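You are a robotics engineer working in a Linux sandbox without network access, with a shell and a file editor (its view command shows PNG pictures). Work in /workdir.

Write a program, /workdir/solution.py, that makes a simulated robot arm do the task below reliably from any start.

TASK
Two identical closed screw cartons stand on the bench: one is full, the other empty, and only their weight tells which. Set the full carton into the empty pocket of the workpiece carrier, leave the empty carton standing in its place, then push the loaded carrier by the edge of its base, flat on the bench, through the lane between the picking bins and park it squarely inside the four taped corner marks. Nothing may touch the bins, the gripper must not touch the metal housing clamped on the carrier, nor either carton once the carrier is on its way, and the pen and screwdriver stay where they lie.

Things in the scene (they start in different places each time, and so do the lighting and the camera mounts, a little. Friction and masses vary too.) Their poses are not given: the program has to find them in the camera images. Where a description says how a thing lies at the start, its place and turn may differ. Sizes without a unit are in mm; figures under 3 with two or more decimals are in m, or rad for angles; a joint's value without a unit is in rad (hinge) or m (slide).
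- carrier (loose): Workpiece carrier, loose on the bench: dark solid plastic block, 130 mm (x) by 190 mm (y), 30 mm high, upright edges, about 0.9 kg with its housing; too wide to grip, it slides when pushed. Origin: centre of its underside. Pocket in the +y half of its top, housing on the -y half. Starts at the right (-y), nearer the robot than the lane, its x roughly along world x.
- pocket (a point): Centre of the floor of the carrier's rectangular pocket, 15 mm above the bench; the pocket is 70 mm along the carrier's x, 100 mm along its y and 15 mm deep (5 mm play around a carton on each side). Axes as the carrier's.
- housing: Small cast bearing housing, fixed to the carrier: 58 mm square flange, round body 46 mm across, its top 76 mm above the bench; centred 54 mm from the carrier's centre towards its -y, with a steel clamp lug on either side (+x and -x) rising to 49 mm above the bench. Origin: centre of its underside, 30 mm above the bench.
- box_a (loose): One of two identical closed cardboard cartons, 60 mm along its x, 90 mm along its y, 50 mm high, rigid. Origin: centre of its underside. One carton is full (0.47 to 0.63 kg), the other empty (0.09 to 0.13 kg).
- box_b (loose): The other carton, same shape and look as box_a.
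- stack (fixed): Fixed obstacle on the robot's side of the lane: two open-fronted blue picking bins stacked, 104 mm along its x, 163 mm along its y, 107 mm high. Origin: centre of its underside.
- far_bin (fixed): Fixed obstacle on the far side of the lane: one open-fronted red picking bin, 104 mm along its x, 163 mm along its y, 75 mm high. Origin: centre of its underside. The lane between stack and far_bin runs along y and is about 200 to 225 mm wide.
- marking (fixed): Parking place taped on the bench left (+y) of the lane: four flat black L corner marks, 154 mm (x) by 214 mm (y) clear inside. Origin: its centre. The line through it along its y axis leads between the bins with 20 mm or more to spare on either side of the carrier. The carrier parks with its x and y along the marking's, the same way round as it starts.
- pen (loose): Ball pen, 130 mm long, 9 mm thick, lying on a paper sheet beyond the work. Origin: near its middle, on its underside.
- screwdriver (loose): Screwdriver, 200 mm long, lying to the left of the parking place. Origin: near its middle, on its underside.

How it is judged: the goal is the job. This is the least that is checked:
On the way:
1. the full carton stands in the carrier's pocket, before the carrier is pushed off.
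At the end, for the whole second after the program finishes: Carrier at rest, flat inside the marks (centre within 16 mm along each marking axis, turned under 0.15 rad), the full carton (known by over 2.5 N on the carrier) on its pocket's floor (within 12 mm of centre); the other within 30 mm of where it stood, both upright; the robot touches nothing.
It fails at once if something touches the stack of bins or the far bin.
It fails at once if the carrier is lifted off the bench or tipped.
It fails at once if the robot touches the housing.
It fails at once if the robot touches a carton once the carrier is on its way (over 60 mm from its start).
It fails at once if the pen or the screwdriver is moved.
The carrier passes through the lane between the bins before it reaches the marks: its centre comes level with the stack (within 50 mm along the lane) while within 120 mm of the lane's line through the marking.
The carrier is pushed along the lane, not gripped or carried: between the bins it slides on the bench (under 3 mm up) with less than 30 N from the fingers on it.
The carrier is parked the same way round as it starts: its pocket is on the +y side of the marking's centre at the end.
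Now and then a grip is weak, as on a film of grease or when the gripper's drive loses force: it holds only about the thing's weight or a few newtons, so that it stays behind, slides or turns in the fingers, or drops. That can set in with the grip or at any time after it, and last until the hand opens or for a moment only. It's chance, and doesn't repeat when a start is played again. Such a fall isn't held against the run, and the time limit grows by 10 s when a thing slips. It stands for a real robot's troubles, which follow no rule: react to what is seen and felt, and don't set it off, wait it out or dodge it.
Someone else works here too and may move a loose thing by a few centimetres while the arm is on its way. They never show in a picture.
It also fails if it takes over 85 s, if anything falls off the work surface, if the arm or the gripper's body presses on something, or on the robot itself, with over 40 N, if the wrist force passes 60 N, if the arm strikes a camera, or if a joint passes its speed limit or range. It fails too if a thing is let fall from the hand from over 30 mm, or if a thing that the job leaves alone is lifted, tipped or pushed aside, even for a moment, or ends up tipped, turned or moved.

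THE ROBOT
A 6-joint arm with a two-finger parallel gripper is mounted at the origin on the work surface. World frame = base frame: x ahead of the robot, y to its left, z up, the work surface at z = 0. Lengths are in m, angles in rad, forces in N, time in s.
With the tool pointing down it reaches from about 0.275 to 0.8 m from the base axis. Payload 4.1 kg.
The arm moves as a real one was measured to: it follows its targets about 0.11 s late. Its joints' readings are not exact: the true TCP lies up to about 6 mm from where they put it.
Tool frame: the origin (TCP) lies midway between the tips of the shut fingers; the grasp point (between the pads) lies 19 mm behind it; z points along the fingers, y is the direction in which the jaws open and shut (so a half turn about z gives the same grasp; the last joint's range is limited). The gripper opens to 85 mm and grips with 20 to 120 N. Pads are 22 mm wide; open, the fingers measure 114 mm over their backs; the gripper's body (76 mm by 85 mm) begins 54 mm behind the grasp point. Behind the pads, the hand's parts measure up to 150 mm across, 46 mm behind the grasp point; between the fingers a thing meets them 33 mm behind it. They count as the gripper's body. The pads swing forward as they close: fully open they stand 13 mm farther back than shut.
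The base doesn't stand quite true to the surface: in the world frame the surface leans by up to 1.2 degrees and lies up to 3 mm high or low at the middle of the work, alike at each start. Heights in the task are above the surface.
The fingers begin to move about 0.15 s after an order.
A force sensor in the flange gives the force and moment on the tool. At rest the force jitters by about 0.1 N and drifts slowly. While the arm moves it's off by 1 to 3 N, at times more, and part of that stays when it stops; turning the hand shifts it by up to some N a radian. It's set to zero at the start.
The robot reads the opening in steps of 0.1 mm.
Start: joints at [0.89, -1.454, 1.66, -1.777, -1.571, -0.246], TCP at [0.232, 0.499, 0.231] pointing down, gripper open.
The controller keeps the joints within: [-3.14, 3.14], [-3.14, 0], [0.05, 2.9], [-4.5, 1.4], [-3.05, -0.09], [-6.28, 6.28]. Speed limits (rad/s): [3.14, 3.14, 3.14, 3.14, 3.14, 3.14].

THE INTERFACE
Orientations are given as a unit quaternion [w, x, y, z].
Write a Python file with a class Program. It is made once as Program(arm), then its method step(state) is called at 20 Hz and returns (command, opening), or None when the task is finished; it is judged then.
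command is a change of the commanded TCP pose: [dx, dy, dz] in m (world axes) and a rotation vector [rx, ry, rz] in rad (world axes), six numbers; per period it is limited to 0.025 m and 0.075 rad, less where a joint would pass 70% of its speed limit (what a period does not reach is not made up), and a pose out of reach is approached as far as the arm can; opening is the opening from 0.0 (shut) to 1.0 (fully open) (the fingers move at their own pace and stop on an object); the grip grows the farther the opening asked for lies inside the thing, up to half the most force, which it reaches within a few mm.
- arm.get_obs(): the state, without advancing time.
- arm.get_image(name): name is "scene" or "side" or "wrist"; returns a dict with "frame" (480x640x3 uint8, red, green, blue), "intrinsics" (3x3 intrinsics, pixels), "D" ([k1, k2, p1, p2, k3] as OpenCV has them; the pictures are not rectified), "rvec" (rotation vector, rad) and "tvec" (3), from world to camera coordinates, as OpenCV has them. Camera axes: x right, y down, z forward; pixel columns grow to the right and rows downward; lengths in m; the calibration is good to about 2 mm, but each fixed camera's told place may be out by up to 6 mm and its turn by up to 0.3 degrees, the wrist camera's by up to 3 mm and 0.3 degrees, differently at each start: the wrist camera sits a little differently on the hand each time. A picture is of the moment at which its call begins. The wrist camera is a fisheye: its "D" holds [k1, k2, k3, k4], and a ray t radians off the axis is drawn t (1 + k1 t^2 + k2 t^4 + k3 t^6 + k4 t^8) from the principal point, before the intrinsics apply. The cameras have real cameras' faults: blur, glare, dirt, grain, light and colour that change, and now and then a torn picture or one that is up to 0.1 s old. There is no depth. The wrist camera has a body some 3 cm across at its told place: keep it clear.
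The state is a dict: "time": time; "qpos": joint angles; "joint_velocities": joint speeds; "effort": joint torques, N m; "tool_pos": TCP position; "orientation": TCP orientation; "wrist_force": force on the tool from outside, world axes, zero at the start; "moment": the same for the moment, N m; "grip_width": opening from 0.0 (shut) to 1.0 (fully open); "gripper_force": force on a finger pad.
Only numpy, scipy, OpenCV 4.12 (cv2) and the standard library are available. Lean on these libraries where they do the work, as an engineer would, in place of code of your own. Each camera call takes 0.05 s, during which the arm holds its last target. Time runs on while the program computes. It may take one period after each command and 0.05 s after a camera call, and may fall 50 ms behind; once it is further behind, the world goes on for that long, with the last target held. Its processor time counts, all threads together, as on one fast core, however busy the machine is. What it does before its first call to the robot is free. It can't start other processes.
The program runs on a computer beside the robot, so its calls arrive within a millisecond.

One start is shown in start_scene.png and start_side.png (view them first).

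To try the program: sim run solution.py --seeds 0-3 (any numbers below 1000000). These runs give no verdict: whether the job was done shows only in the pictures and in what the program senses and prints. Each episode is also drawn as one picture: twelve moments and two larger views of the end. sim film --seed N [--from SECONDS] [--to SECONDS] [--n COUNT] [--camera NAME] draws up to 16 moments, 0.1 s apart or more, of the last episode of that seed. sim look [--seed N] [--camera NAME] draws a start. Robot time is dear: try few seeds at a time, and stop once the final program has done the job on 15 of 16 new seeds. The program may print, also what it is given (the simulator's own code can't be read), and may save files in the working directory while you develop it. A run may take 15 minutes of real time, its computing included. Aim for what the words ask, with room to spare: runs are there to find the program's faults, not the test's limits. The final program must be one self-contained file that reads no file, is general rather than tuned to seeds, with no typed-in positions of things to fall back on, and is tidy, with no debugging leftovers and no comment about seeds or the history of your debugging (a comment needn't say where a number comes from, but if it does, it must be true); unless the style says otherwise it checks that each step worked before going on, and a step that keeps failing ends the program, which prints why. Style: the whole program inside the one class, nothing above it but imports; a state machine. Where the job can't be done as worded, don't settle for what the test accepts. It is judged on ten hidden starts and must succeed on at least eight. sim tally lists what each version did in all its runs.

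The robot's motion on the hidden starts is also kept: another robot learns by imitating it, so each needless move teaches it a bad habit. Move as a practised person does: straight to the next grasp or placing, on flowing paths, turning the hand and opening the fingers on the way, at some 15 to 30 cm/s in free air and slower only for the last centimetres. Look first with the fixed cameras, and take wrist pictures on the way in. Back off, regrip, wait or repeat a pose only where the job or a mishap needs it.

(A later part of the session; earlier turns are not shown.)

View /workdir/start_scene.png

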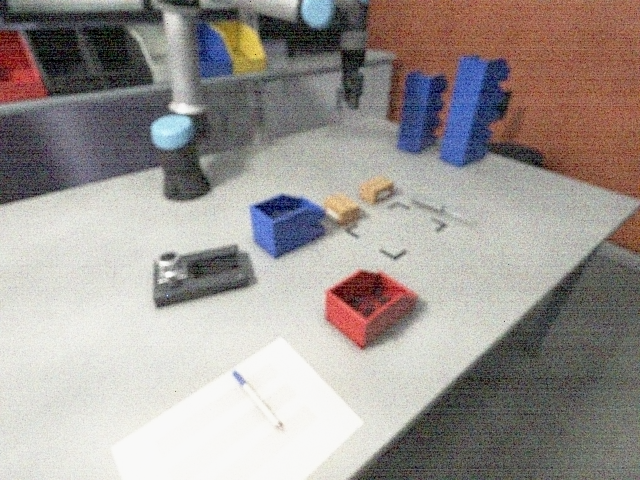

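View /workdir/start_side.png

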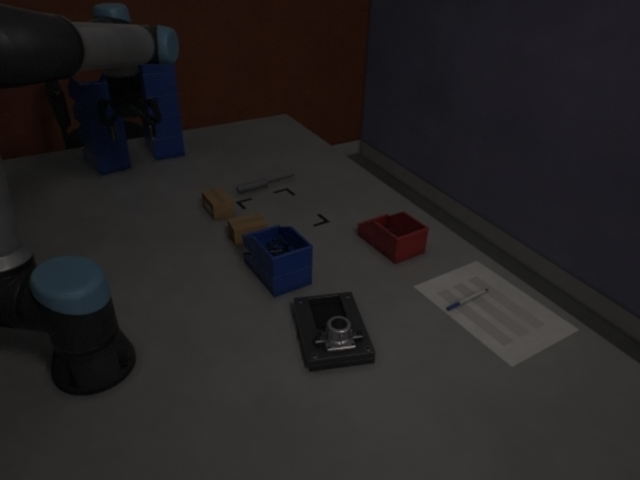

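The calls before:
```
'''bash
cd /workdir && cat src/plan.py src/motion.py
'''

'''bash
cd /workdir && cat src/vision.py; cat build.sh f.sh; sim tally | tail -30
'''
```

```text
    # ------------------------------------------------------------ planning

    def gap(self, a, half_a, b, half_b):
        """Separation of rectangles with planar poses a and b; negative where they overlap."""
        a, b = np.asarray(a, float), np.asarray(b, float)
        ab, ba = np.abs(self.relative(a, b)), np.abs(self.relative(b, a))
        c, s = np.abs(np.cos(ab[..., 2])), np.abs(np.sin(ab[..., 2]))
        return np.maximum.reduce([ab[..., 0] - half_a[0] - c * half_b[0] - s * half_b[1],
                                  ab[..., 1] - half_a[1] - s * half_b[0] - c * half_b[1],
                                  ba[..., 0] - half_b[0] - c * half_a[0] - s * half_a[1],
                                  ba[..., 1] - half_b[1] - s * half_a[0] - c * half_a[1]])

    def obstacles(self, carton):
        """(pose, half size, height) of what a carton, or the hand around it, must keep clear of."""
        things = [(self.poses["box_b" if carton == "box_a" else "box_a"], self.CARTON, 0.05),
                  (self.poses["carrier"], self.CARRIER, 0.03),
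                  (self.compose(self.poses["carrier"], (0, -0.054, 0)), (0.052, 0.029), 0.076)]
        for name, top in (("stack", 0.107), ("far_bin", 0.075)):
            for front, width, lower in self.BIN_STEPS:
                things.append((self.compose(self.poses[name], (0, (front - self.BIN[1]) / 2, 0)),
                               (width, (front + self.BIN[1]) / 2), top - lower))
        return things + self.screwdriver()

    def screwdriver(self):
        """Its handle and shaft as obstacles."""
        parts = ((-0.052, (0.05, 0.014), 0.028), (0.05, (0.05, 0.004), 0.017)) if "screwdriver" in self.poses else ()
        return [(self.compose(self.poses["screwdriver"], (x, 0, 0)), half, top) for x, half, top in parts]

    def hand_room(self, poses, heights, openings, carton):
        """Room that upright hands have, beside or above each obstacle."""
        inner = self.STROKE / 2 * openings
        parts = (((0.012, inner + 0.0145), heights + 0.005), ((0.016, inner + 0.033), heights + 0.054))
        return np.minimum.reduce([np.maximum(self.gap(poses, part, pose, half), bottom - top)
                                  for pose, half, top in self.obstacles(carton) for part, bottom in parts])

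    def plan_grasp(self, name):
        """Grasp the middle of a carton, or higher, off centre and with a narrower opening where room is short."""
        along, height, opening = np.array(list(product((0, -0.008, 0.008, -0.016, 0.016),
                                                       (0.019, 0.024, 0.029, 0.034), (0.96, 0.9, 0.84)))).T
        height = height + (self.rest or 0)
        poses = self.compose(self.poses[name], np.column_stack([along, 0 * along, 0 * along]))
        room = self.hand_room(poses, height, opening, name)
        unsure = self.hand_room(poses, height - 0.006, opening, name)
        best = np.argmin(4 * np.maximum(0.011 - room, 0) + np.maximum(0.005 - unsure, 0)
                         + 0.7 * np.abs(along) + height - 0.04 * opening)
        return SimpleNamespace(along=along[best], height=height[best], opening=opening[best], room=room[best])

    def parking_room(self, poses, half, offset=(0, 0)):
        """Room between things and the carrier, with the hand behind it, on the last of its way."""
        swept = self.compose(self.poses["marking"], (offset[0], offset[1] - 0.06, 0))
        return self.gap(poses, half, swept, (self.CARRIER[0], self.CARRIER[1] + 0.06))

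    def plan_parking(self, empty, in_hand):
        """Where inside the marks the carrier is to park, and where the empty carton then has to stand.

        The carton stays in its place unless that leaves the carrier no room; then it is set down
        as little shifted and turned as will do."""
        now = self.poses[empty]
        poses, cost, moved = now[None], np.zeros(1), np.zeros(1)
        if in_hand and self.parking_room(now, self.CARTON, (0.005, 0)) < 0.006:
            reach, angle, turn = np.array([(0, 0, 0), *product(np.linspace(0, self.MAX_SHIFT, 6),
                                                               np.arange(0, 6.28, 0.393), np.arange(-1.5, 1.51, 0.1))]).T
            shifts = np.column_stack([reach * np.cos(angle), reach * np.sin(angle), 0 * turn])
            poses = self.compose([*self.stood[empty][:2], self.poses["marking"][2]], shifts)
            poses[:, 2] = now[2] + turn
            keep = self.parking_room(poses, self.CARTON, (0.01, -0.01)) > 0
            keep[0] = True
            poses, moved = poses[keep], (reach + 0.012 * np.abs(turn))[keep]
            way = now + (poses - now) * np.array([0.35, 0.7, 1])[:, None, None]
            room = np.minimum.reduce([self.gap(way, self.CARTON, pose, half) for pose, half, _ in self.obstacles(empty)])
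            hands = self.hand_room(self.compose(way, (self.grasp.along, 0, 0)), self.grasp.height, 0.84, empty)
            room = np.minimum(room, hands).min(0)
            cost = moved + 0.003 * (moved > 0) + 4 * np.maximum(0.012 - room, 0) + (room < 0.003) * (moved > 0)
        best = None
        for offset in product((0, 0.005, 0.008, 0.01), (0, -0.005, -0.008, -0.01)):
            room = self.parking_room(poses, self.CARTON, offset)
            tool_room = min((self.parking_room(pose, half, offset) for pose, half, _ in self.screwdriver()), default=1)
            total = (cost + 0.8 * np.linalg.norm(offset) + 8 * np.maximum(0.006 - room, 0) + 0.1 * (room < 0)
                     + 8 * np.clip(0.008 - tool_room, 0, 0.03))
            i = np.argmin(total)
            if best is None or total[i] < best.cost:
                best = SimpleNamespace(cost=total[i], offset=np.array(offset), pose=poses[i], moved=moved[i] > 0,
                                       room=room[i], tool_room=tool_room)
        return best

    def carry_path(self, start, goal, radius=0.095):
        """Shortest way from start to goal that goes round the stack through the lane."""
        stack, half = self.poses["stack"], np.array(self.BIN)

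        def kept_off(point):
            local = self.relative(stack, np.array([*point, 0]))[:2]
            nearest = np.clip(local, -half, half)
            return nearest + (local - nearest) * max(1, radius / max(np.linalg.norm(local - nearest), 1e-3))

        ahead = [half * (1, side) + radius * np.array([np.cos(a), np.sin(a)])
                 for side, arc in ((1, (np.pi / 2, 0)), (-1, (0, -np.pi / 2))) for a in np.linspace(*arc, 5)]
        path, end = [kept_off(start)], kept_off(goal)
        ahead = [p for p in ahead if min(path[0][1], end[1]) - radius < p[1]] + [end]
        if path[0][1] < -half[1]:
            ahead = [end]
        elif path[0][1] < half[1] + radius and path[0][0] > half[0]:
            ahead = [p for p in ahead[:-1] if p[1] < path[0][1]] + [end]
        while ahead:
            way = np.array(ahead) - path[-1]
            leftmost = np.argmax(np.arctan2(way[:, 0], -way[:, 1]))
            path.append(ahead[leftmost])
            ahead = ahead[leftmost + 1:]
        return self.compose(stack, np.column_stack([path, np.zeros(len(path))]))[:, :2]

    def pushing_face(self, heading):
        """Half depth of the carrier along a push, the hand's tilt, and the arm of its friction against turning."""
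        if heading == np.pi / 2:
            return SimpleNamespace(heading=heading, depth=self.CARRIER[1], tilt=0.44, gyration=0.095)
        return SimpleNamespace(heading=heading, depth=self.CARRIER[0], tilt=0.18, gyration=0.075)

    def slide(self, poses, face, drift, bend, distance):
        """Carrier poses after a push with a steady sideways drift (m/m) and turn (rad/m)."""
        half = bend * distance / 2
        chord = distance * np.sinc(half / np.pi)
        angle = face.heading + half
        return self.compose(poses, np.stack([chord * (np.cos(angle) - drift * np.sin(angle)),
                                             chord * (np.sin(angle) + drift * np.cos(angle)), 2 * half], -1))

    def steer(self, poses, targets, face, offset):
        """Drift and turn towards the targets, limited to what keeps both fingers on the carrier without slipping."""
        error = self.relative(poses + (0, 0, face.heading), targets + (0, 0, face.heading))
        ahead = np.maximum(error[..., 0], 0.04)
        bend = error[..., 2] / ahead
        drift = np.clip(error[..., 1] / ahead - error[..., 2] / 2, -0.4, 0.4)
        centre = -face.gyration ** 2 * bend - face.depth * drift - offset  # where the push has to act
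        excess = centre - np.clip(centre, -0.028, 0.028)
        limited = np.clip(drift + 0.4 * excess / face.depth, -0.4, 0.4)
        return limited, bend + (excess - face.depth * (limited - drift)) / face.gyration ** 2

    def lane_target(self, poses, swerve):
        """Poses to steer for: along the lane's middle, then into the marks.

        swerve is a sideways offset kept on the way to the lane, where it ends, and a turn kept with it."""
        marking, parking = self.poses["marking"], self.parking_offset[0]
        middle = self.relative(marking, (self.poses["stack"] + self.poses["far_bin"]) / 2)
        local = self.relative(marking, poses)
        y = local[..., 1] + 0.06
        fading = np.interp(y - middle[1] - swerve[1], (-0.15, 0), (1, 0))
        x = np.interp(y, (middle[1] + 0.04, -0.06), (max(middle[0], parking), parking)) + swerve[0] * fading
        yaw = (np.clip(3 * (local[..., 0] - x), -0.25, 0.25) * np.interp(y, (middle[1] - 0.1, middle[1]), (1, 0))
               + swerve[2] * fading)
        return self.compose(marking, np.stack([x, y, yaw], -1))

    def lane_room(self, poses, half):
        """Room between rectangles and the bins and the pen."""
        things = [("stack", self.BIN), ("far_bin", self.BIN), ("pen", self.PEN)]
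        return np.minimum.reduce([self.gap(poses, half, self.poses[name], size)
                                  for name, size in things if name in self.poses])

    def plan_push(self, direct_bonus):
        """Pick the next push by playing through side pushes, each followed by the push up the lane."""
        start, marking, rear = self.poses["carrier"], self.poses["marking"], self.pushing_face(np.pi / 2)
        lane_y = self.relative(marking, self.poses["stack"])[1]
        side = self.pushing_face(0.0 if self.relative(marking, start)[0] < 0.03 else np.pi)
        options = product((-0.3, -0.15, 0, 0.15, 0.3), (-0.05, -0.035, -0.018, 0, 0.018, 0.035, 0.05),
                          np.arange(0.02, 0.31, 0.015))
        drift, centre, length = np.array([(0, 0, 0), *options]).T
        bend = -(side.depth * drift + centre) / side.gyration ** 2
        ends = self.slide(start, side, drift, bend, length)
        local = self.relative(marking, ends)
        useful = ((np.abs(local[:, 0]) < 0.1) & (np.abs(local[:, 2]) < 0.55)) | (length == 0)
        drift, centre, length, bend, ends = (v[useful] for v in (drift, centre, length, bend, ends))
        offset = np.clip(centre, -0.036, 0.036)
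        swept = self.slide(start, side, drift, bend, np.linspace(0, 1, 9)[1:, None] * length)
        hands = self.compose(self.compose(swept, (0, 0, side.heading)),
                             np.column_stack([0 * offset - side.depth - 0.03, offset, 0 * offset]))
        side_room = np.minimum(self.lane_room(swept, self.CARRIER), self.lane_room(hands, (0.04, 0.068))).min(0)
        side_room[length == 0] = 1
        effort = (np.where(length > 0, direct_bonus, 0) + length + 0.1 * drift ** 2 + 20 * centre ** 2
                  + 0.3 * np.maximum(np.linalg.norm(self.compose(ends, (0, -0.12, 0))[:, :2], axis=1) - 0.72, 0)
                  + 600 * np.maximum(0.03 - side_room, 0) ** 2)
        best = None
        for swerve in [(0, 0, 0), (-0.012, 0.1, 0), (-0.024, 0.1, 0),
                       *product((-0.03, -0.06, -0.09), (0.06, 0, -0.05), (0, -0.25, -0.5))]:
            if best is not None and best.room > (0.025 if swerve[0] > -0.03 else 0.016):
                break
            poses, track = ends, []
            for _ in range(max(0, int((lane_y + 0.06 - self.relative(marking, start)[1]) / 0.02)) + 4):
                moving = self.relative(marking, poses)[:, 1] < lane_y + 0.06
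                steering = self.steer(poses, self.lane_target(poses, swerve), rear, 0)
                poses = self.slide(poses, rear, *steering, 0.02 * moving)
                track.append(poses)
            room = self.lane_room(np.array(track), self.CARRIER).min(0)
            misfit = self.relative(self.lane_target(poses, (0, 0, 0)), poses)
            cost = (effort + 600 * np.maximum(0.03 - room, 0) ** 2 + 50 * np.maximum(0.01 - room, 0) - 2 * swerve[0]
                    + 100 * misfit[:, 0] ** 2 + 4 * misfit[:, 2] ** 2 + 100 * np.maximum(0.01 - side_room, 0))
            i = np.argmin(cost)
            if best is None or cost[i] < best.cost:
                best = SimpleNamespace(cost=cost[i], face=side if length[i] else rear, drift=drift[i], bend=bend[i],
                                       length=length[i], offset=offset[i], swerve=swerve,
                                       room=min(side_room[i], room[i]))
        return best

    def pusher(self, carrier, plan, standoff=0.0):
        """Hand pose with both fingertips at the carrier's edge, or a standoff short of it."""
        tilt, setback = plan.face.tilt, self.tip_setback(self.PUSH_OPENING)
        tip_ahead = 0.011 * np.cos(tilt) - setback * np.sin(tilt)
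        height = 0.009 + 0.011 * np.sin(tilt) - setback * np.cos(tilt)
        pose = self.compose(carrier + (0, 0, plan.face.heading), (-plan.face.depth - tip_ahead - standoff, plan.offset, 0))
        return np.array([*pose, height, tilt])

    # -------------------------------------------------------------- motion

    def hand(self):
        """Measured 4x4 pose of the TCP, with z up the hand."""
        T = np.eye(4)
        T[:3, :3] = Rotation.from_quat(self.obs["orientation"], scalar_first=True).as_matrix() * (1, -1, -1)
        T[:3, 3] = self.obs["tool_pos"]
        return np.linalg.inv(self.bench) @ T

    def go(self, *legs):
        """Replace the route by legs of (hand pose, speed)."""
        self.route = deque((np.array(pose, float), speed) for pose, speed in legs)

    def advance(self):
        """Run the lead point along the route; the command follows its running mean, which rounds every corner."""
        for _ in range(self.pace):
            left = self.PERIOD / 2
            while self.route and left > 0:
                goal, speed = self.route[0]
                way = goal - self.lead
                need = max(np.linalg.norm(way[[0, 1, 3]]) / speed, np.hypot(way[2], way[4]) / self.TURN_RATE)
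                self.lead = self.route.popleft()[0] if need <= left else self.lead + way * left / need
                left -= need
            self.trail.append(self.lead)
        self.pace = 2
        target = self.frame(*(self.window @ np.array(self.trail)))
        shift = target[:3, 3] - self.sent[:3, 3]
        turn = Rotation.from_matrix(target[:3, :3] @ self.sent[:3, :3].T).as_rotvec()
        shift *= 0.0249 / max(np.linalg.norm(shift), 0.0249)
        turn *= 0.0749 / max(np.linalg.norm(turn), 0.0749)
        self.sent[:3, 3] += shift
        self.sent[:3, :3] = Rotation.from_rotvec(turn).as_matrix() @ self.sent[:3, :3]
        return np.concatenate([self.bench[:3, :3] @ shift, self.bench[:3, :3] @ turn])

    def halt(self, rise=0.0):
        """Stop at once where the hand is, or a little above."""
        here = self.unframe(self.hand())
        here[2] = self.lead[2] + self.wrap(here[2] - self.lead[2])
        self.lead = here + (0, 0, 0, rise, 0)
        self.trail.extend([self.lead] * len(self.window))
        self.route.clear()

    def arrived(self, within=0.001):
        return not self.route and np.linalg.norm(self.hand()[:3, 3] - self.lead[[0, 1, 3]]) < within

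    def wait(self, periods):
        for _ in range(periods):
            yield

    def settle(self, within=0.001):
        """Finish the route and let the arm catch up."""
        while self.route:
            yield
        for _ in range(15):
            if self.arrived(within):
                break
            yield

    def force(self):
        return np.mean(self.forces, axis=0)

    def at_height(self, pose, height):
        """The hand pose at another height."""
        return np.array([*pose[:3], height, pose[4]])

    def nearest_yaw(self, yaw, period=2 * np.pi):
        return self.lead[2] + self.wrap(yaw - self.lead[2], period)

    # ------------------------------------------------------------ watching

    def picture(self, name):
        self.obs = self.arm.get_obs()
        self.last_picture = self.obs["time"]
        shot = self.arm.get_image(name)
        self.shots.append((name, self.obs, shot, self.state, self.grip, {k: v for k, v in self.poses.items()}))  #DBG
        view = self.make_view(name, shot)
        if view.fisheye and self.mount is None:
            self.mount = view.T @ self.hand()
        view.hand = np.linalg.inv(view.T) @ self.mount if view.fisheye else self.hand()  # a picture may be old
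        view.solids = self.hand_solids(view.hand, self.obs["grip_width"])
        return view

    def tick(self, interval=0.0):
        """Let a period pass; gives a wrist picture once the interval since the last is over, else None.

        A picture holds the arm for a period, which the periods before and after it make up."""
        if self.obs["time"] + self.PERIOD < self.last_picture + interval - 0.01:
            yield
            return None
        self.pace = 3
        yield
        self.pace = 3
        return self.picture("wrist")

    def blockers(self, view, *leave_out):
        """Boxes of the known things that may hide others."""
        solids = []
        for name, pose in self.poses.items():
            kind = self.kind(name)
            if name in leave_out or kind not in self.models:
                continue
            if name == self.carton and self.grip is not None:
                solids += self.solids(kind, view.hand @ self.grip)
            elif name == self.carton and self.loaded:
                solids += self.solids(kind, self.frame(*self.pocket(), self.POCKET_FLOOR))
            elif np.linalg.norm(pose[:2] - view.eye[:2]) < 0.35 or not view.fisheye:
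                solids += self.solids(kind, self.frame(*pose))
        return solids

    @staticmethod
    def kind(name):
        return "carton" if name.startswith("box") else name

    def other_carton(self):
        return "box_b" if self.carton == "box_a" else "box_a"

    def pocket(self):
        """Pose of a carton standing in the pocket."""
        return self.compose(self.poses["carrier"], (0, self.POCKET_Y, np.pi / 2))

    def sight(self, name, view, span=0.05, turn=0.4):
        """Find a thing in a wrist picture, around where it was last known; None if it isn't clearly seen."""
        kind, pose = self.kind(name), self.poses[name]
        fallen = name == self.carton and self.rest is not None
        solids = self.blockers(view, name, "carrier" if fallen else name)
        free = range(6) if fallen else (0, 1, 5)
        starts = [self.frame(*pose, self.camera_lift)]
        if span:
            yaws = pose[2] + np.arange(-turn, turn + 0.01, 0.1 if turn < 1 else 0.16)
            avoid = [self.poses[n] for n in ("box_a", "box_b") if kind == "carton" and n != name]
            starts = [self.frame(*start, z + self.camera_lift) for z in ((0, 0.015, 0.03) if fallen else (0,))
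                      for score, start in self.search(kind, [view], pose[:2] - span, pose[:2] + span,
                                                      yaws, solids, z, avoid)[:3 if kind == "carrier" else 1]
                      if score > (0.3 if kind == "carton" else 0.04)]
        if not starts:
            return None

        def best_fit(starts):
            reach = 20 if kind == "marking" or fallen else None
            return max((self.fit(kind, view, T, solids, free, reach) for T in starts), key=lambda f: f.support * f.share)

        found = best_fit(starts)
        if kind == "carton" and 0.25 < found.share < 0.8:  # its foot can be taken for the edge of its top
            found = best_fit([found.T @ self.frame(x, y) for x, y in
                              ((0, 0), (0.012, 0), (-0.012, 0), (0.024, 0), (-0.024, 0), (0, 0.012), (0, -0.012))])
        if found.share < 0.4:
            return None
        refined = self.fit(kind, view, found.T, solids, free if fallen else (0, 1, 2, 5), 6)
        found = refined if refined.slack < 0.0007 else found
        self.log("  sight", name, self.unframe(found.T), "share %.2f %.2f slack %.5f" % (found.share, found.bold, found.slack), "z", self.hand()[2, 3])  #DBG
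        level = -0.01 < found.T[2, 3] < (0.04 if fallen else 0.008)
        if found.share < (0.5 if kind == "carrier" else 0.72) or found.bold < 0.3 or found.slack > 0.0013 or not level:
            return None
        found.pose = self.unframe(found.T)[:3]
        found.pose[2] = pose[2] + self.wrap(found.pose[2] - pose[2])
        return found

    def in_view(self, name, view):
        """How many points of a thing's model the picture shows."""
        points = self.apply(self.frame(*self.poses[name]), self.models[self.kind(name)].edges[0])
        if np.linalg.norm(points[:, :2] - view.eye[:2], axis=1).min() > 0.2:
            return 0
        return self.visible(view, points, self.project(view, points), self.blockers(view, name)).sum()

    def agree(self, a, b, within):
        return a is not None and b is not None and np.linalg.norm((a - b) * (1, 1, 0.06)) < within

    def note_surroundings(self, view, thorough=False):
        """Refine from a wrist picture the things that stay put, and a carton close to the parking place.

        Until a thing has been seen, it is corrected by the fixed cameras' error at the others."""
        for name, sightings in self.sightings.items():
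            if name == "pen":
                cap = self.poses[name][:2] - (0.05, 0)
                if np.linalg.norm(cap - view.eye[:2]) < 0.22:
                    pose = self.find_pen([view], self.blockers(view), cap - 0.05, cap + 0.05, 0.12)
                    sightings += [] if pose is None else [SimpleNamespace(pose=pose, slack=view.eye[2])]
            elif (name == "marking" or len(sightings) < 3) and self.in_view(name, view) > 30:
                seek = len(sightings) < 2 and (thorough or name == "marking")
                found = self.sight(name, view, 0.04 if seek else 0, 0)
                if found and abs(found.pose[2] - self.surveyed[name][2]) < (0.04 if name == "marking" else 0.1):
                    sightings.append(found)
        best = {name: np.median([f.pose for f in sorted(sightings, key=lambda f: f.slack)[:5]], axis=0)
                for name, sightings in self.sightings.items() if sightings}
        errors = [best[name] - self.surveyed[name] for name in ("marking", "stack", "far_bin") if name in best]
        error = np.mean(errors or [np.zeros(3)], axis=0) * (1, 1, 0)
        self.poses.update({name: best.get(name, pose + error) for name, pose in self.surveyed.items()})
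        other = self.other_carton()
        if (other not in self.stood and self.parking_room(self.poses[other], self.CARTON) < 0.035
                and self.in_view(other, view) > 80):
            found = self.sight(other, view, 0.04, 0.3)
            if found and found.slack < 0.0006:
                self.poses[other] = found.pose

    def sight_grip(self, view):
        """Pose of the held carton in the hand, or None; it can have slid or turned between the pads."""
        def attempt(along, drop, pitch):
            start = view.hand @ self.frame(along, z=0.02, pitch=pitch) @ self.frame(z=-0.02 - drop) @ self.grip
            return self.fit("carton", view, self.fit("carton", view, start, free=(0, 1, 2), reach=16).T,
                            free=(0, 1, 2, 4), reach=8)

        found = attempt(0, 0, 0)
        if found.share < 0.75:
            changes = [(-0.008, 0, 0), (0.008, 0, 0), *product([0], (0, 0.012), (-0.3, -0.15, 0, 0.15, 0.3))]
            found = max((attempt(*change) for change in changes), key=lambda f: f.share * (f.slack < 0.001))
        grip = np.linalg.inv(view.hand) @ found.T
        self.log("  grip", self.unframe(grip), "share %.2f slack %.5f" % (found.share, found.slack), "w", self.obs["grip_width"], "F", self.obs["gripper_force"], self.obs["wrist_force"][2])  #DBG
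        return grip if found.share > 0.7 and found.slack < 0.001 and abs(grip[1, 3]) < 0.005 else None

    def slip(self, grip, before):
        """How far the carton's corners have moved between two poses in the hand."""
        change = self.unframe(grip) - self.unframe(before)
        return np.hypot(change[0], change[3]) + self.CARTON[0] * abs(change[4])

    def watch_grip(self, view):
        """Follow the carton in the hand; gives how far it has slipped since it was gripped, None if unseen."""
        grip = self.sight_grip(view)
        if grip is None:
            return None
        if self.slip(grip, self.grip) > 0.003:
            self.grip = grip
        return self.slip(self.grip, self.first_grip)

    def holding(self):
        return abs(self.obs["grip_width"] * self.STROKE - 2 * self.CARTON[1]) < 0.004

    def seated(self, T):
        """Whether a carton with this seen pose stands on the pocket's floor."""
        error = self.unframe(np.linalg.inv(self.frame(*self.pocket(), self.POCKET_FLOOR + self.camera_lift)) @ T)
        error[2] = self.wrap(error[2], np.pi)
        self.log("SEAT", error, np.arccos(T[2, 2]))  #DBG
        return np.all(np.abs(error[:4]) < (0.008, 0.008, 0.15, 0.005)) and T[2, 2] > np.cos(0.09)
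```

```text
    # ------------------------------------------------------------ geometry

    @staticmethod
    def frame(x=0.0, y=0.0, yaw=0.0, z=0.0, pitch=0.0):
        """4x4 pose; a positive pitch lifts the frame's x axis."""
        c, s, cp, sp = np.cos(yaw), np.sin(yaw), np.cos(pitch), np.sin(pitch)
        return np.array([[c * cp, -s, -c * sp, x], [s * cp, c, -s * sp, y],
                         [sp, 0, cp, z], [0, 0, 0, 1]])

    @staticmethod
    def unframe(T):
        """(x, y, yaw, z, pitch) of a 4x4 pose."""
        return np.array([T[0, 3], T[1, 3], np.arctan2(-T[0, 1], T[1, 1]), T[2, 3],
                         np.arctan2(T[2, 0], T[2, 2])])

    @staticmethod
    def plane(slope_x, slope_y, height):
        """4x4 pose of a frame lying in the plane z = slope_x x + slope_y y + height."""
        T = np.eye(4)
        T[:3, :3], T[2, 3] = Rotation.from_rotvec([slope_y, -slope_x, 0]).as_matrix(), height
        return T

    @staticmethod
    def apply(T, points):
        return points @ T[:3, :3].T + T[:3, 3]

    @staticmethod
    def wrap(angle, period=2 * np.pi):
        return (angle + period / 2) % period - period / 2

    @staticmethod
    def compose(a, b):
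        """Planar poses b, given in the frames a, in the outer frame."""
        a, b = np.asarray(a, float), np.asarray(b, float)
        c, s = np.cos(a[..., 2]), np.sin(a[..., 2])
        return np.stack([a[..., 0] + c * b[..., 0] - s * b[..., 1],
                         a[..., 1] + s * b[..., 0] + c * b[..., 1], a[..., 2] + b[..., 2]], -1)

    @staticmethod
    def relative(a, b):
        """Planar poses b as seen from the frames a."""
        a = np.asarray(a, float)
        d, c, s = b - a, np.cos(a[..., 2]), np.sin(a[..., 2])
        return np.stack([c * d[..., 0] + s * d[..., 1], c * d[..., 1] - s * d[..., 0], d[..., 2]], -1)

    # -------------------------------------------------------------- models

    def build_models(self):
        """Edge models of the things, from outlines in mm. The carton's x is its long axis."""
        def rect(hx, hy, z, y=0):
            return [(-hx, y - hy, z), (hx, y - hy, z), (hx, y + hy, z), (-hx, y + hy, z), (-hx, y - hy, z)]

        def ring(x, y, z, r, n):
            return [(x + r * np.cos(a), y + r * np.sin(a), z) for a in np.linspace(0, 2 * np.pi, n + 1)]

        def block(hx, hy, z):
            return [rect(hx, hy, z), rect(hx, hy, 0)] + [[(x, y, 0), (x, y, z)] for x, y, _ in rect(hx, hy, 0)[:4]]

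        def sample(lines, spacing):
            points, tangents = [], []
            for line in lines:
                for a, b in pairwise(np.array(line, float)):
                    length = np.linalg.norm(b - a)
                    n = max(1, round(length / spacing))
                    points += [a + (b - a) * (i + 0.5) / n for i in range(n)]
                    tangents += [(b - a) / length] * n
            return np.array(points) / 1000, np.array(tangents)

        def model(lines, patches, solids, channels, tint, spacing=5, details=(), faint=0.0):
            """patches: level outlines with the tint; details: lines that only the wrist camera makes out."""
            return SimpleNamespace(edges=sample(lines, spacing), close_edges=sample([*lines, *details], spacing),
                                   patches=np.array(patches) / 1000, top=patches[0][0][2] / 1000,
                                   solids=np.reshape(solids, (-1, 2, 3)) / 1000,
                                   channels=np.float32(channels), tint=tint, faint=faint)

        def picking_bin(z, tint):
            rim = [(-52, 12, z), (-52, -81.5, z), (52, -81.5, z), (52, 12, z)]
            foot = [(-49, 70, 0), (-49, -78.5, 0), (49, -78.5, 0), (49, 70, 0)]
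            posts = [[(x, -78.5, 0), (x, -78.5, z - 8)] for x in (-49, 49)]
            solids = [(-49, -78.5, 0), (49, 12, z), (-49, 12, 0), (49, 78, z - 30)]
            return model([rim, foot] + posts, [rim], solids, (0.15, 1, 1), tint, 6)

        tape = [[(-45, y, 50.2), (45, y, 50.2)] for y in (-7, 7)]
        handle = [(-8, -13, 13), (-100, -13, 13), (-100, 13, 13), (-8, 13, 13)]
        shaft = [[(5, y, 13), (100, y, 13)] for y in (-3, 3)]
        signs = [(-1, -1), (1, -1), (1, 1), (-1, 1)]
        corner = [(77, 107), (37, 107), (37, 119), (89, 119), (89, 67), (77, 67), (77, 107)]
        marks = [[(i * x, j * y, 0) for x, y in corner[::i * j]] for i, j in signs]
        bolts, sockets = ([ring(54 * i, 84 * j, 30, r, 10) for i, j in signs] for r in (7, 3.6))
        pocket, housing = rect(35, 50, 30, 1000 * self.POCKET_Y), ring(0, -54, 76, 22.5, 20)
        carrier_solids = [(-65, -95, 0), (65, 95, 30), (-23, -77, 30), (23, -31, 75), (-50, -62, 30), (50, -46, 49)]
        return {
            "carton": model(block(45, 30, 50), [rect(45, 30, 50)], [(-45, -30, 0), (45, 30, 50)],
                            (0.4, 1, 1), "card", spacing=4, details=tape),
            "carrier": model([*block(65, 95, 30), pocket, housing, *bolts], bolts, carrier_solids,
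                             (1, 0.3, 0.3), "bright", details=bolts + sockets, faint=0.035),
            "marking": model(marks, marks, [], (1, 0, 0), "dark"),
            "screwdriver": model([handle, *shaft], [handle], [], (1, 0, 0), "dark"),
            "stack": picking_bin(107, "blue"),
            "far_bin": picking_bin(75, "red"),
        }

    def solids(self, kind, T):
        return [(T, low, high) for low, high in self.models[kind].solids]

    def hand_solids(self, T, opening):
        """Boxes around the fingers and the gripper's body, in the frame with z up the hand."""
        inner, tip = self.STROKE / 2 * opening, self.tip_setback(opening)
        boxes = [((-0.013, inner - 0.002, tip - 0.003), (0.013, inner + 0.016, 0.065)),
                 ((-0.013, -inner - 0.016, tip - 0.003), (0.013, 0.002 - inner, 0.065)),
                 ((-0.021, inner - 0.008, tip + 0.045), (0.021, 0.085, 0.13)),
                 ((-0.021, -0.085, tip + 0.045), (0.021, 0.008 - inner, 0.13)),
                 ((-0.023, -0.05, 0.075), (0.023, 0.05, 0.13))]
        return [(T, np.array(low), np.array(high)) for low, high in boxes]

    @staticmethod
    def tip_setback(opening):
        """How far behind the TCP the fingertips stand."""
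        return 0.013 * max(opening, 0.0) ** 2.3

    # -------------------------------------------------------------- vision

    def make_view(self, name, shot):
        """Camera pose in the bench frame, and the picture as log brightness and two log colour ratios."""
        T = np.eye(4)
        T[:3, :3], T[:3, 3] = cv2.Rodrigues(shot["rvec"])[0], shot["tvec"]
        image, fisheye = shot["frame"], name == "wrist"
        T = T @ (self.bench if fisheye else self.plane(*self.BENCH_SEEN))
        if not fisheye:
            image = cv2.undistort(image, shot["intrinsics"], shot["D"])
        image = cv2.medianBlur(image, 5 if fisheye else 3)  # removes grain and hairline seams
        image = cv2.GaussianBlur(image.astype(np.float32), (0, 0), 0.9 if fisheye else 0.7)
        bench = np.s_[:300:8, ::8] if fisheye else np.s_[200::8, ::8]
        image = cv2.log(image + np.float32(0.12 * np.median(image[bench]) + 2))
        image = cv2.transform(image, np.float32([[1 / 3, 1 / 3, 1 / 3], [1, 0, -1], [-0.5, 1, -0.5]]))
        return SimpleNamespace(T=T, eye=np.linalg.inv(T)[:3, 3], K=shot["intrinsics"], D=shot["D"], fisheye=fisheye,
                               image=image, white=np.median(image[bench], axis=(0, 1)), solids=[])

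    def project(self, view, points):
        local = self.apply(view.T, points)
        rays = local[:, :2] / np.maximum(local[:, 2:], 1e-3)
        if view.fisheye:
            return cv2.fisheye.distortPoints(rays[None], view.K, view.D)[0]
        return rays @ view.K[:2, :2].T + view.K[:2, 2]

    def visible(self, view, points, pixels, solids, own=()):
        """Which points lie in the picture, well clear of other things' boxes and not behind their own."""
        seen = np.all((pixels > 4) & (pixels < (635, 475)), axis=1)
        boxes = [(*box, 0.0015) for box in (*view.solids, *solids)] + [(*box, -0.0003) for box in own]
        for T, low, high, margin in boxes:
            eye = (view.eye - T[:3, 3]) @ T[:3, :3]
            rays = T[:3, :3].T @ (points - view.eye).T + 1e-12
            a, b = (low - margin - eye)[:, None] / rays, (high + margin - eye)[:, None] / rays
            enter, leave = np.minimum(a, b).max(0), np.maximum(a, b).min(0)
            seen &= ~((enter < leave) & (enter < 1) & (leave > 0))
        return seen

    @staticmethod
    def tint(name, image):
        """How much each pixel of a white-balanced bird's-eye picture has the named look, 0 to 1."""
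        light, warm, green = cv2.split(image)
        if name in ("dark", "bright"):
            operation = cv2.MORPH_BLACKHAT if name == "dark" else cv2.MORPH_TOPHAT
            return np.clip(cv2.morphologyEx(light, operation, np.ones((9, 9), np.uint8)) / 0.25, 0, 1)
        if name == "card":
            return np.clip(warm / 0.3 - 0.3, 0, 1) * np.clip(2 + green / 0.08, 0, 1)
        if name == "red":
            return np.clip(warm / 0.3 - 0.5, 0, 1) * np.clip(-green / 0.12 - 0.7, 0, 1)
        return np.clip(-warm / 0.3 - 0.7, 0, 1)

    def birds_eye(self, view, low, high, z, cell, solids):
        """The picture laid onto a level plane, and which of its cells the camera sees."""
        x, y = np.meshgrid(np.arange(low[0], high[0], cell), np.arange(low[1], high[1], cell))
        points = np.column_stack([x.ravel(), y.ravel(), np.full(x.size, z)])
        pixels = self.project(view, points)
        image = cv2.blur(view.image, (3, 3)) if view.fisheye else view.image
        image = cv2.remap(image, np.float32(pixels).reshape(*x.shape, 2), None, cv2.INTER_LINEAR,
                          borderMode=cv2.BORDER_REPLICATE)
        return image - view.white, np.float32(self.visible(view, points, pixels, solids)).reshape(x.shape)

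    def search(self, kind, views, low, high, yaws, solids=(), z=0.0, avoid=()):
        """Match the outline and colour of a thing's top from above: (score, pose) for each yaw, best first."""
        model = self.models[kind]
        cell = 0.0025 if views[0].fisheye else 0.004
        on_top = np.abs(model.edges[0][:, 2] - model.top) < 1e-3
        points, tangents = (part[on_top] for part in model.edges)
        radius = int(np.linalg.norm(points[:, :2], axis=1).max() / cell) + 2
        evidence = 0
        for view in views:
            image, seen = self.birds_eye(view, np.subtract(low, radius * cell), np.add(high, radius * cell),
                                         z + model.top, cell, solids)
            seen = cv2.erode(seen, None) if view.fisheye else seen
            gx, gy = (cv2.Sobel(image, -1, *axis, scale=1 / 8) * model.channels for axis in ((1, 0), (0, 1)))
            power = (gx * gx + gy * gy).sum(2) + 0.05 ** 2
            layers = [(gy * gy - gx * gx).sum(2) / power, -2 * (gx * gy).sum(2) / power]
            layers.append(self.tint(model.tint, image) - (0.25 if kind == "carrier" else 0.5))
            evidence = evidence + cv2.merge([layer * seen for layer in layers]) / len(views)
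        evidence = cv2.GaussianBlur(evidence, (0, 0), 0.8)
        found = []
        for yaw in yaws:
            turn = self.frame(yaw=yaw)
            cells = np.int32(np.round(self.apply(turn, points)[:, :2] / cell)) + radius
            along = self.apply(turn, tangents)
            twice = 2 * np.arctan2(along[:, 1], along[:, 0])
            template = np.zeros((2 * radius + 1, 2 * radius + 1, 3), np.float32)
            np.add.at(template[..., :2], (cells[:, 1], cells[:, 0]),
                      np.column_stack([np.cos(twice), np.sin(twice)]) / len(cells))
            face = np.zeros(template.shape[:2], np.float32)
            patches = np.int32(np.round(16 * (self.apply(turn, model.patches)[..., :2] / cell + radius)))
            cv2.fillPoly(face, list(patches), 1, shift=4)
            template[..., 2] = face / face.sum() * (0.5 if kind == "carrier" else 1)
            scores = cv2.matchTemplate(evidence, template, cv2.TM_CCORR)
            for other in avoid:
                cv2.circle(scores, np.int32((other[:2] - low) / cell).tolist(), int(0.055 / cell), -9, -1)
            _, score, _, spot = cv2.minMaxLoc(scores)
            found.append((score, np.array([*(low + cell * np.array(spot)), yaw])))
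        return sorted(found, key=lambda match: -match[0])

    def fit(self, kind, view, T, solids=(), free=(0, 1, 5), reach=None):
        """Pull a model's edges onto the picture's. free picks among shifts along and turns about its axes.

        Gives the pose; the share of the visible edge points that found an edge; the mean and sum of how
        bold those edges are; and how loosely they fix the pose (m per pixel of error, at the worst)."""
        model, free = self.models[kind], list(free)
        edge_points, tangents = model.close_edges if view.fisheye else model.edges
        lever = np.array([1, 1, 1, 0.06, 0.06, 0.06])[free]
        result = SimpleNamespace(T=T, share=0.0, bold=0.0, support=0.0, slack=np.inf)
        floor = None  # edges weaker than this count for little
        for span in (reach or (14 if view.fisheye else 6), 4):
            points = self.apply(T, edge_points)
            pixels = self.project(view, points)
            keep = self.visible(view, points, pixels, solids, self.solids(kind, T))
            if keep.sum() < 16:
                return result
            local, pixels = edge_points[keep], pixels[keep]
            moves = [tangents[keep]] + [np.eye(3)[i] if i < 3 else np.cross(np.eye(3)[i - 3], local) for i in free]
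            rates = [(self.project(view, self.apply(T, local + 1e-5 * m)) - pixels) / 1e-5 for m in moves]
            normals = rates[0][:, ::-1] * (1, -1) / (np.linalg.norm(rates[0], axis=1, keepdims=True) + 1e-9)
            J = np.column_stack([(rate * normals).sum(1) for rate in rates[1:]]) / lever
            offsets = np.arange(-span - 2, span + 3)
            profile = cv2.remap(view.image, np.float32(pixels[:, None] + offsets[:, None] * normals[:, None]),
                                None, cv2.INTER_LINEAR, borderMode=cv2.BORDER_REPLICATE)
            change = (profile[:, 2:] - profile[:, :-2]) * model.channels / 2
            slope = np.maximum(change[..., 0], 0) if kind == "marking" else np.linalg.norm(change, axis=2)
            before, here, after = slope[:, :-2], slope[:, 1:-1], slope[:, 2:]
            places = offsets[2:-2] + 0.5 * (after - before) / np.maximum(2 * here - before - after, 1e-6)
            floor = floor or max(0.012, 1.5 * np.percentile(slope, 25))
            strength = ((here >= before) & (here > after)) * here ** 2 / (here ** 2 + floor ** 2)
            bold = here ** 2 / (here ** 2 + (model.faint * view.fisheye) ** 2 + 1e-9)  # low on a shadow's rim
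            step, rows = np.zeros(len(free)), np.arange(len(J))
            for width in np.geomspace(span * 0.6, 1.2, 7):
                vote = strength * np.exp(-0.5 * ((places - (J @ step)[:, None]) / width) ** 2)
                pick = (vote * bold).argmax(1)
                weight = (vote * bold)[rows, pick]
                normal = J.T @ (J * weight[:, None]) + np.eye(len(free)) / 0.004 ** 2
                step = np.linalg.solve(normal, J.T @ (weight * places[rows, pick]))
            twist, move = np.zeros(6), np.eye(4)
            twist[free] = step / lever
            move[:3, :3], move[:3, 3] = cv2.Rodrigues(twist[3:])[0], twist[:3]
            T = T @ move
        return SimpleNamespace(T=T, share=np.mean(vote.max(1) > 0.35), bold=weight.mean(), support=weight.sum(),
                               slack=np.linalg.eigvalsh(normal)[0] ** -0.5)

    def locate(self, kind, views, low, high, yaws, solids=(), avoid=()):
        """Search the fixed cameras' pictures for a thing and average their fits; None if it isn't there."""
        score, pose = self.search(kind, views, low, high, yaws, solids, avoid=avoid)[0]
        fits = [self.fit(kind, view, self.frame(*pose), solids) for view in views]
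        self.dbg = (score, pose, fits)  #DBG
        fits = [f for f in fits if f.share > 0.4 and f.slack < 0.002]
        if score < self.MIN_SCORE[kind] or not fits:
            return None
        shifts = np.array([self.unframe(f.T)[:3] - pose for f in fits])
        shifts[:, 2] = self.wrap(shifts[:, 2])
        return pose + np.average(shifts, axis=0, weights=[f.share / (f.slack + 0.001) for f in fits])

    def register(self, views):
        """Shift the two fixed cameras by half each of what they disagree about the bins."""
        differences = []
        for name in ("stack", "far_bin"):
            pose = self.poses[name]
            seen = [self.locate(name, [view], pose[:2] - 0.035, pose[:2] + 0.035, [pose[2]]) for view in views]
            if all(p is not None for p in seen):
                differences.append(seen[0] - seen[1])
                self.poses[name] = (seen[0] + seen[1]) / 2
        self.log("register", np.array(differences))  #DBG
        if differences:
            for view, sign in zip(views, (0.5, -0.5)):
                view.T = view.T @ self.frame(*(sign * np.mean(differences, axis=0)[:2]))
                view.eye = np.linalg.inv(view.T)[:3, 3]

    def find_pen(self, views, solids, low, high, least):
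        """Pose of the pen, from its cap, the one small blue spot in the region; None if it isn't seen.

        The pen is taken to point away from the lane."""
        cell, blue = 0.003, 0
        for view in views:
            image, seen = self.birds_eye(view, low, high, 0.005, cell, solids)
            warm = cv2.GaussianBlur(image[..., 1], (0, 0), 1)
            spot = cv2.morphologyEx(warm, cv2.MORPH_BLACKHAT, np.ones((11, 11), np.uint8))
            blue = blue + cv2.GaussianBlur(np.minimum(spot, -warm).clip(0, 0.6) * seen, (0, 0), 2.5)
        _, score, _, (i, j) = cv2.minMaxLoc(blue)
        self.dbg = score  #DBG
        if score < least or (view.fisheye and not seen[max(j - 3, 0):j + 4, max(i - 7, 0):i + 8].all()):
            return None
        return np.array([low[0] + cell * i + 0.05, low[1] + cell * j, 0.0])

    def find_screwdriver(self, views, solids):
        """Pose of the screwdriver, at or beyond the far marks and clear of the cartons; None if it isn't seen."""
        low, high = self.poses["marking"][:2] + (-0.17, 0.03), self.poses["marking"][:2] + (0.1, 0.45)
        score, pose = self.search("screwdriver", views, low, high, np.arange(-0.8, 0.81, 0.07), solids)[0]
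        clear = min(self.gap(pose, (0.095, 0.004), self.poses[name], self.CARTON) for name in ("box_a", "box_b"))
        self.dbg = (score, clear)  #DBG
        return pose if score > self.MIN_SCORE["screwdriver"] and clear > 0 else None
cat src/head.py src/states.py src/plan.py src/motion.py src/vision.py > dev.py
grep -v '#DBG' dev.py > solution.py
grep -v -E "low score|  sight|  grip| push \[|drawn|printed|seat share|tare| -> (weigh|put_back|carry|insert|check_load|line_up|push|None|reach|inspect)|parking.*False" ${1:-out.txt} | sed -E 's/np.float64\((-?[0-9]+\.[0-9]{1,3})[0-9e-]*\)/\1/g; s/\(forces smoothed[^)]*\)//; s/array|np\.//g; s/of it while the program computed//' | tr -d "'" | cut -c1-200
version 1, grab.py: 12 runs, on seeds 0-11; peak wrist force 0 N, highest fall 0 mm, largest shift of a thing to be left alone 0 mm
version 2, probe.py: 4 runs, on seeds 20-23; peak wrist force 51 N, highest fall 0 mm, largest shift of a thing to be left alone 0 mm
version 3, grab.py: 36 runs, on seeds 30-65; peak wrist force 0 N, highest fall 0 mm, largest shift of a thing to be left alone 0 mm
version 4, dev.py: 4 runs, on seeds 0-3; peak wrist force 25 N, highest fall 0 mm, largest shift of a thing to be left alone 0 mm
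version 5, dev.py: 8 runs, on seeds 0-2,4-8; peak wrist force 13 N, highest fall 0 mm, largest shift of a thing to be left alone 0 mm
version 6, dev.py: 2 runs, on seeds 2,7; peak wrist force 12 N, highest fall 0 mm, largest shift of a thing to be left alone 0 mm
version 7, dev.py: 12 runs, on seeds 100-111; peak wrist force 15 N, highest fall 0 mm, largest shift of a thing to be left alone 0 mm
The program as it stands hasn't run.
```

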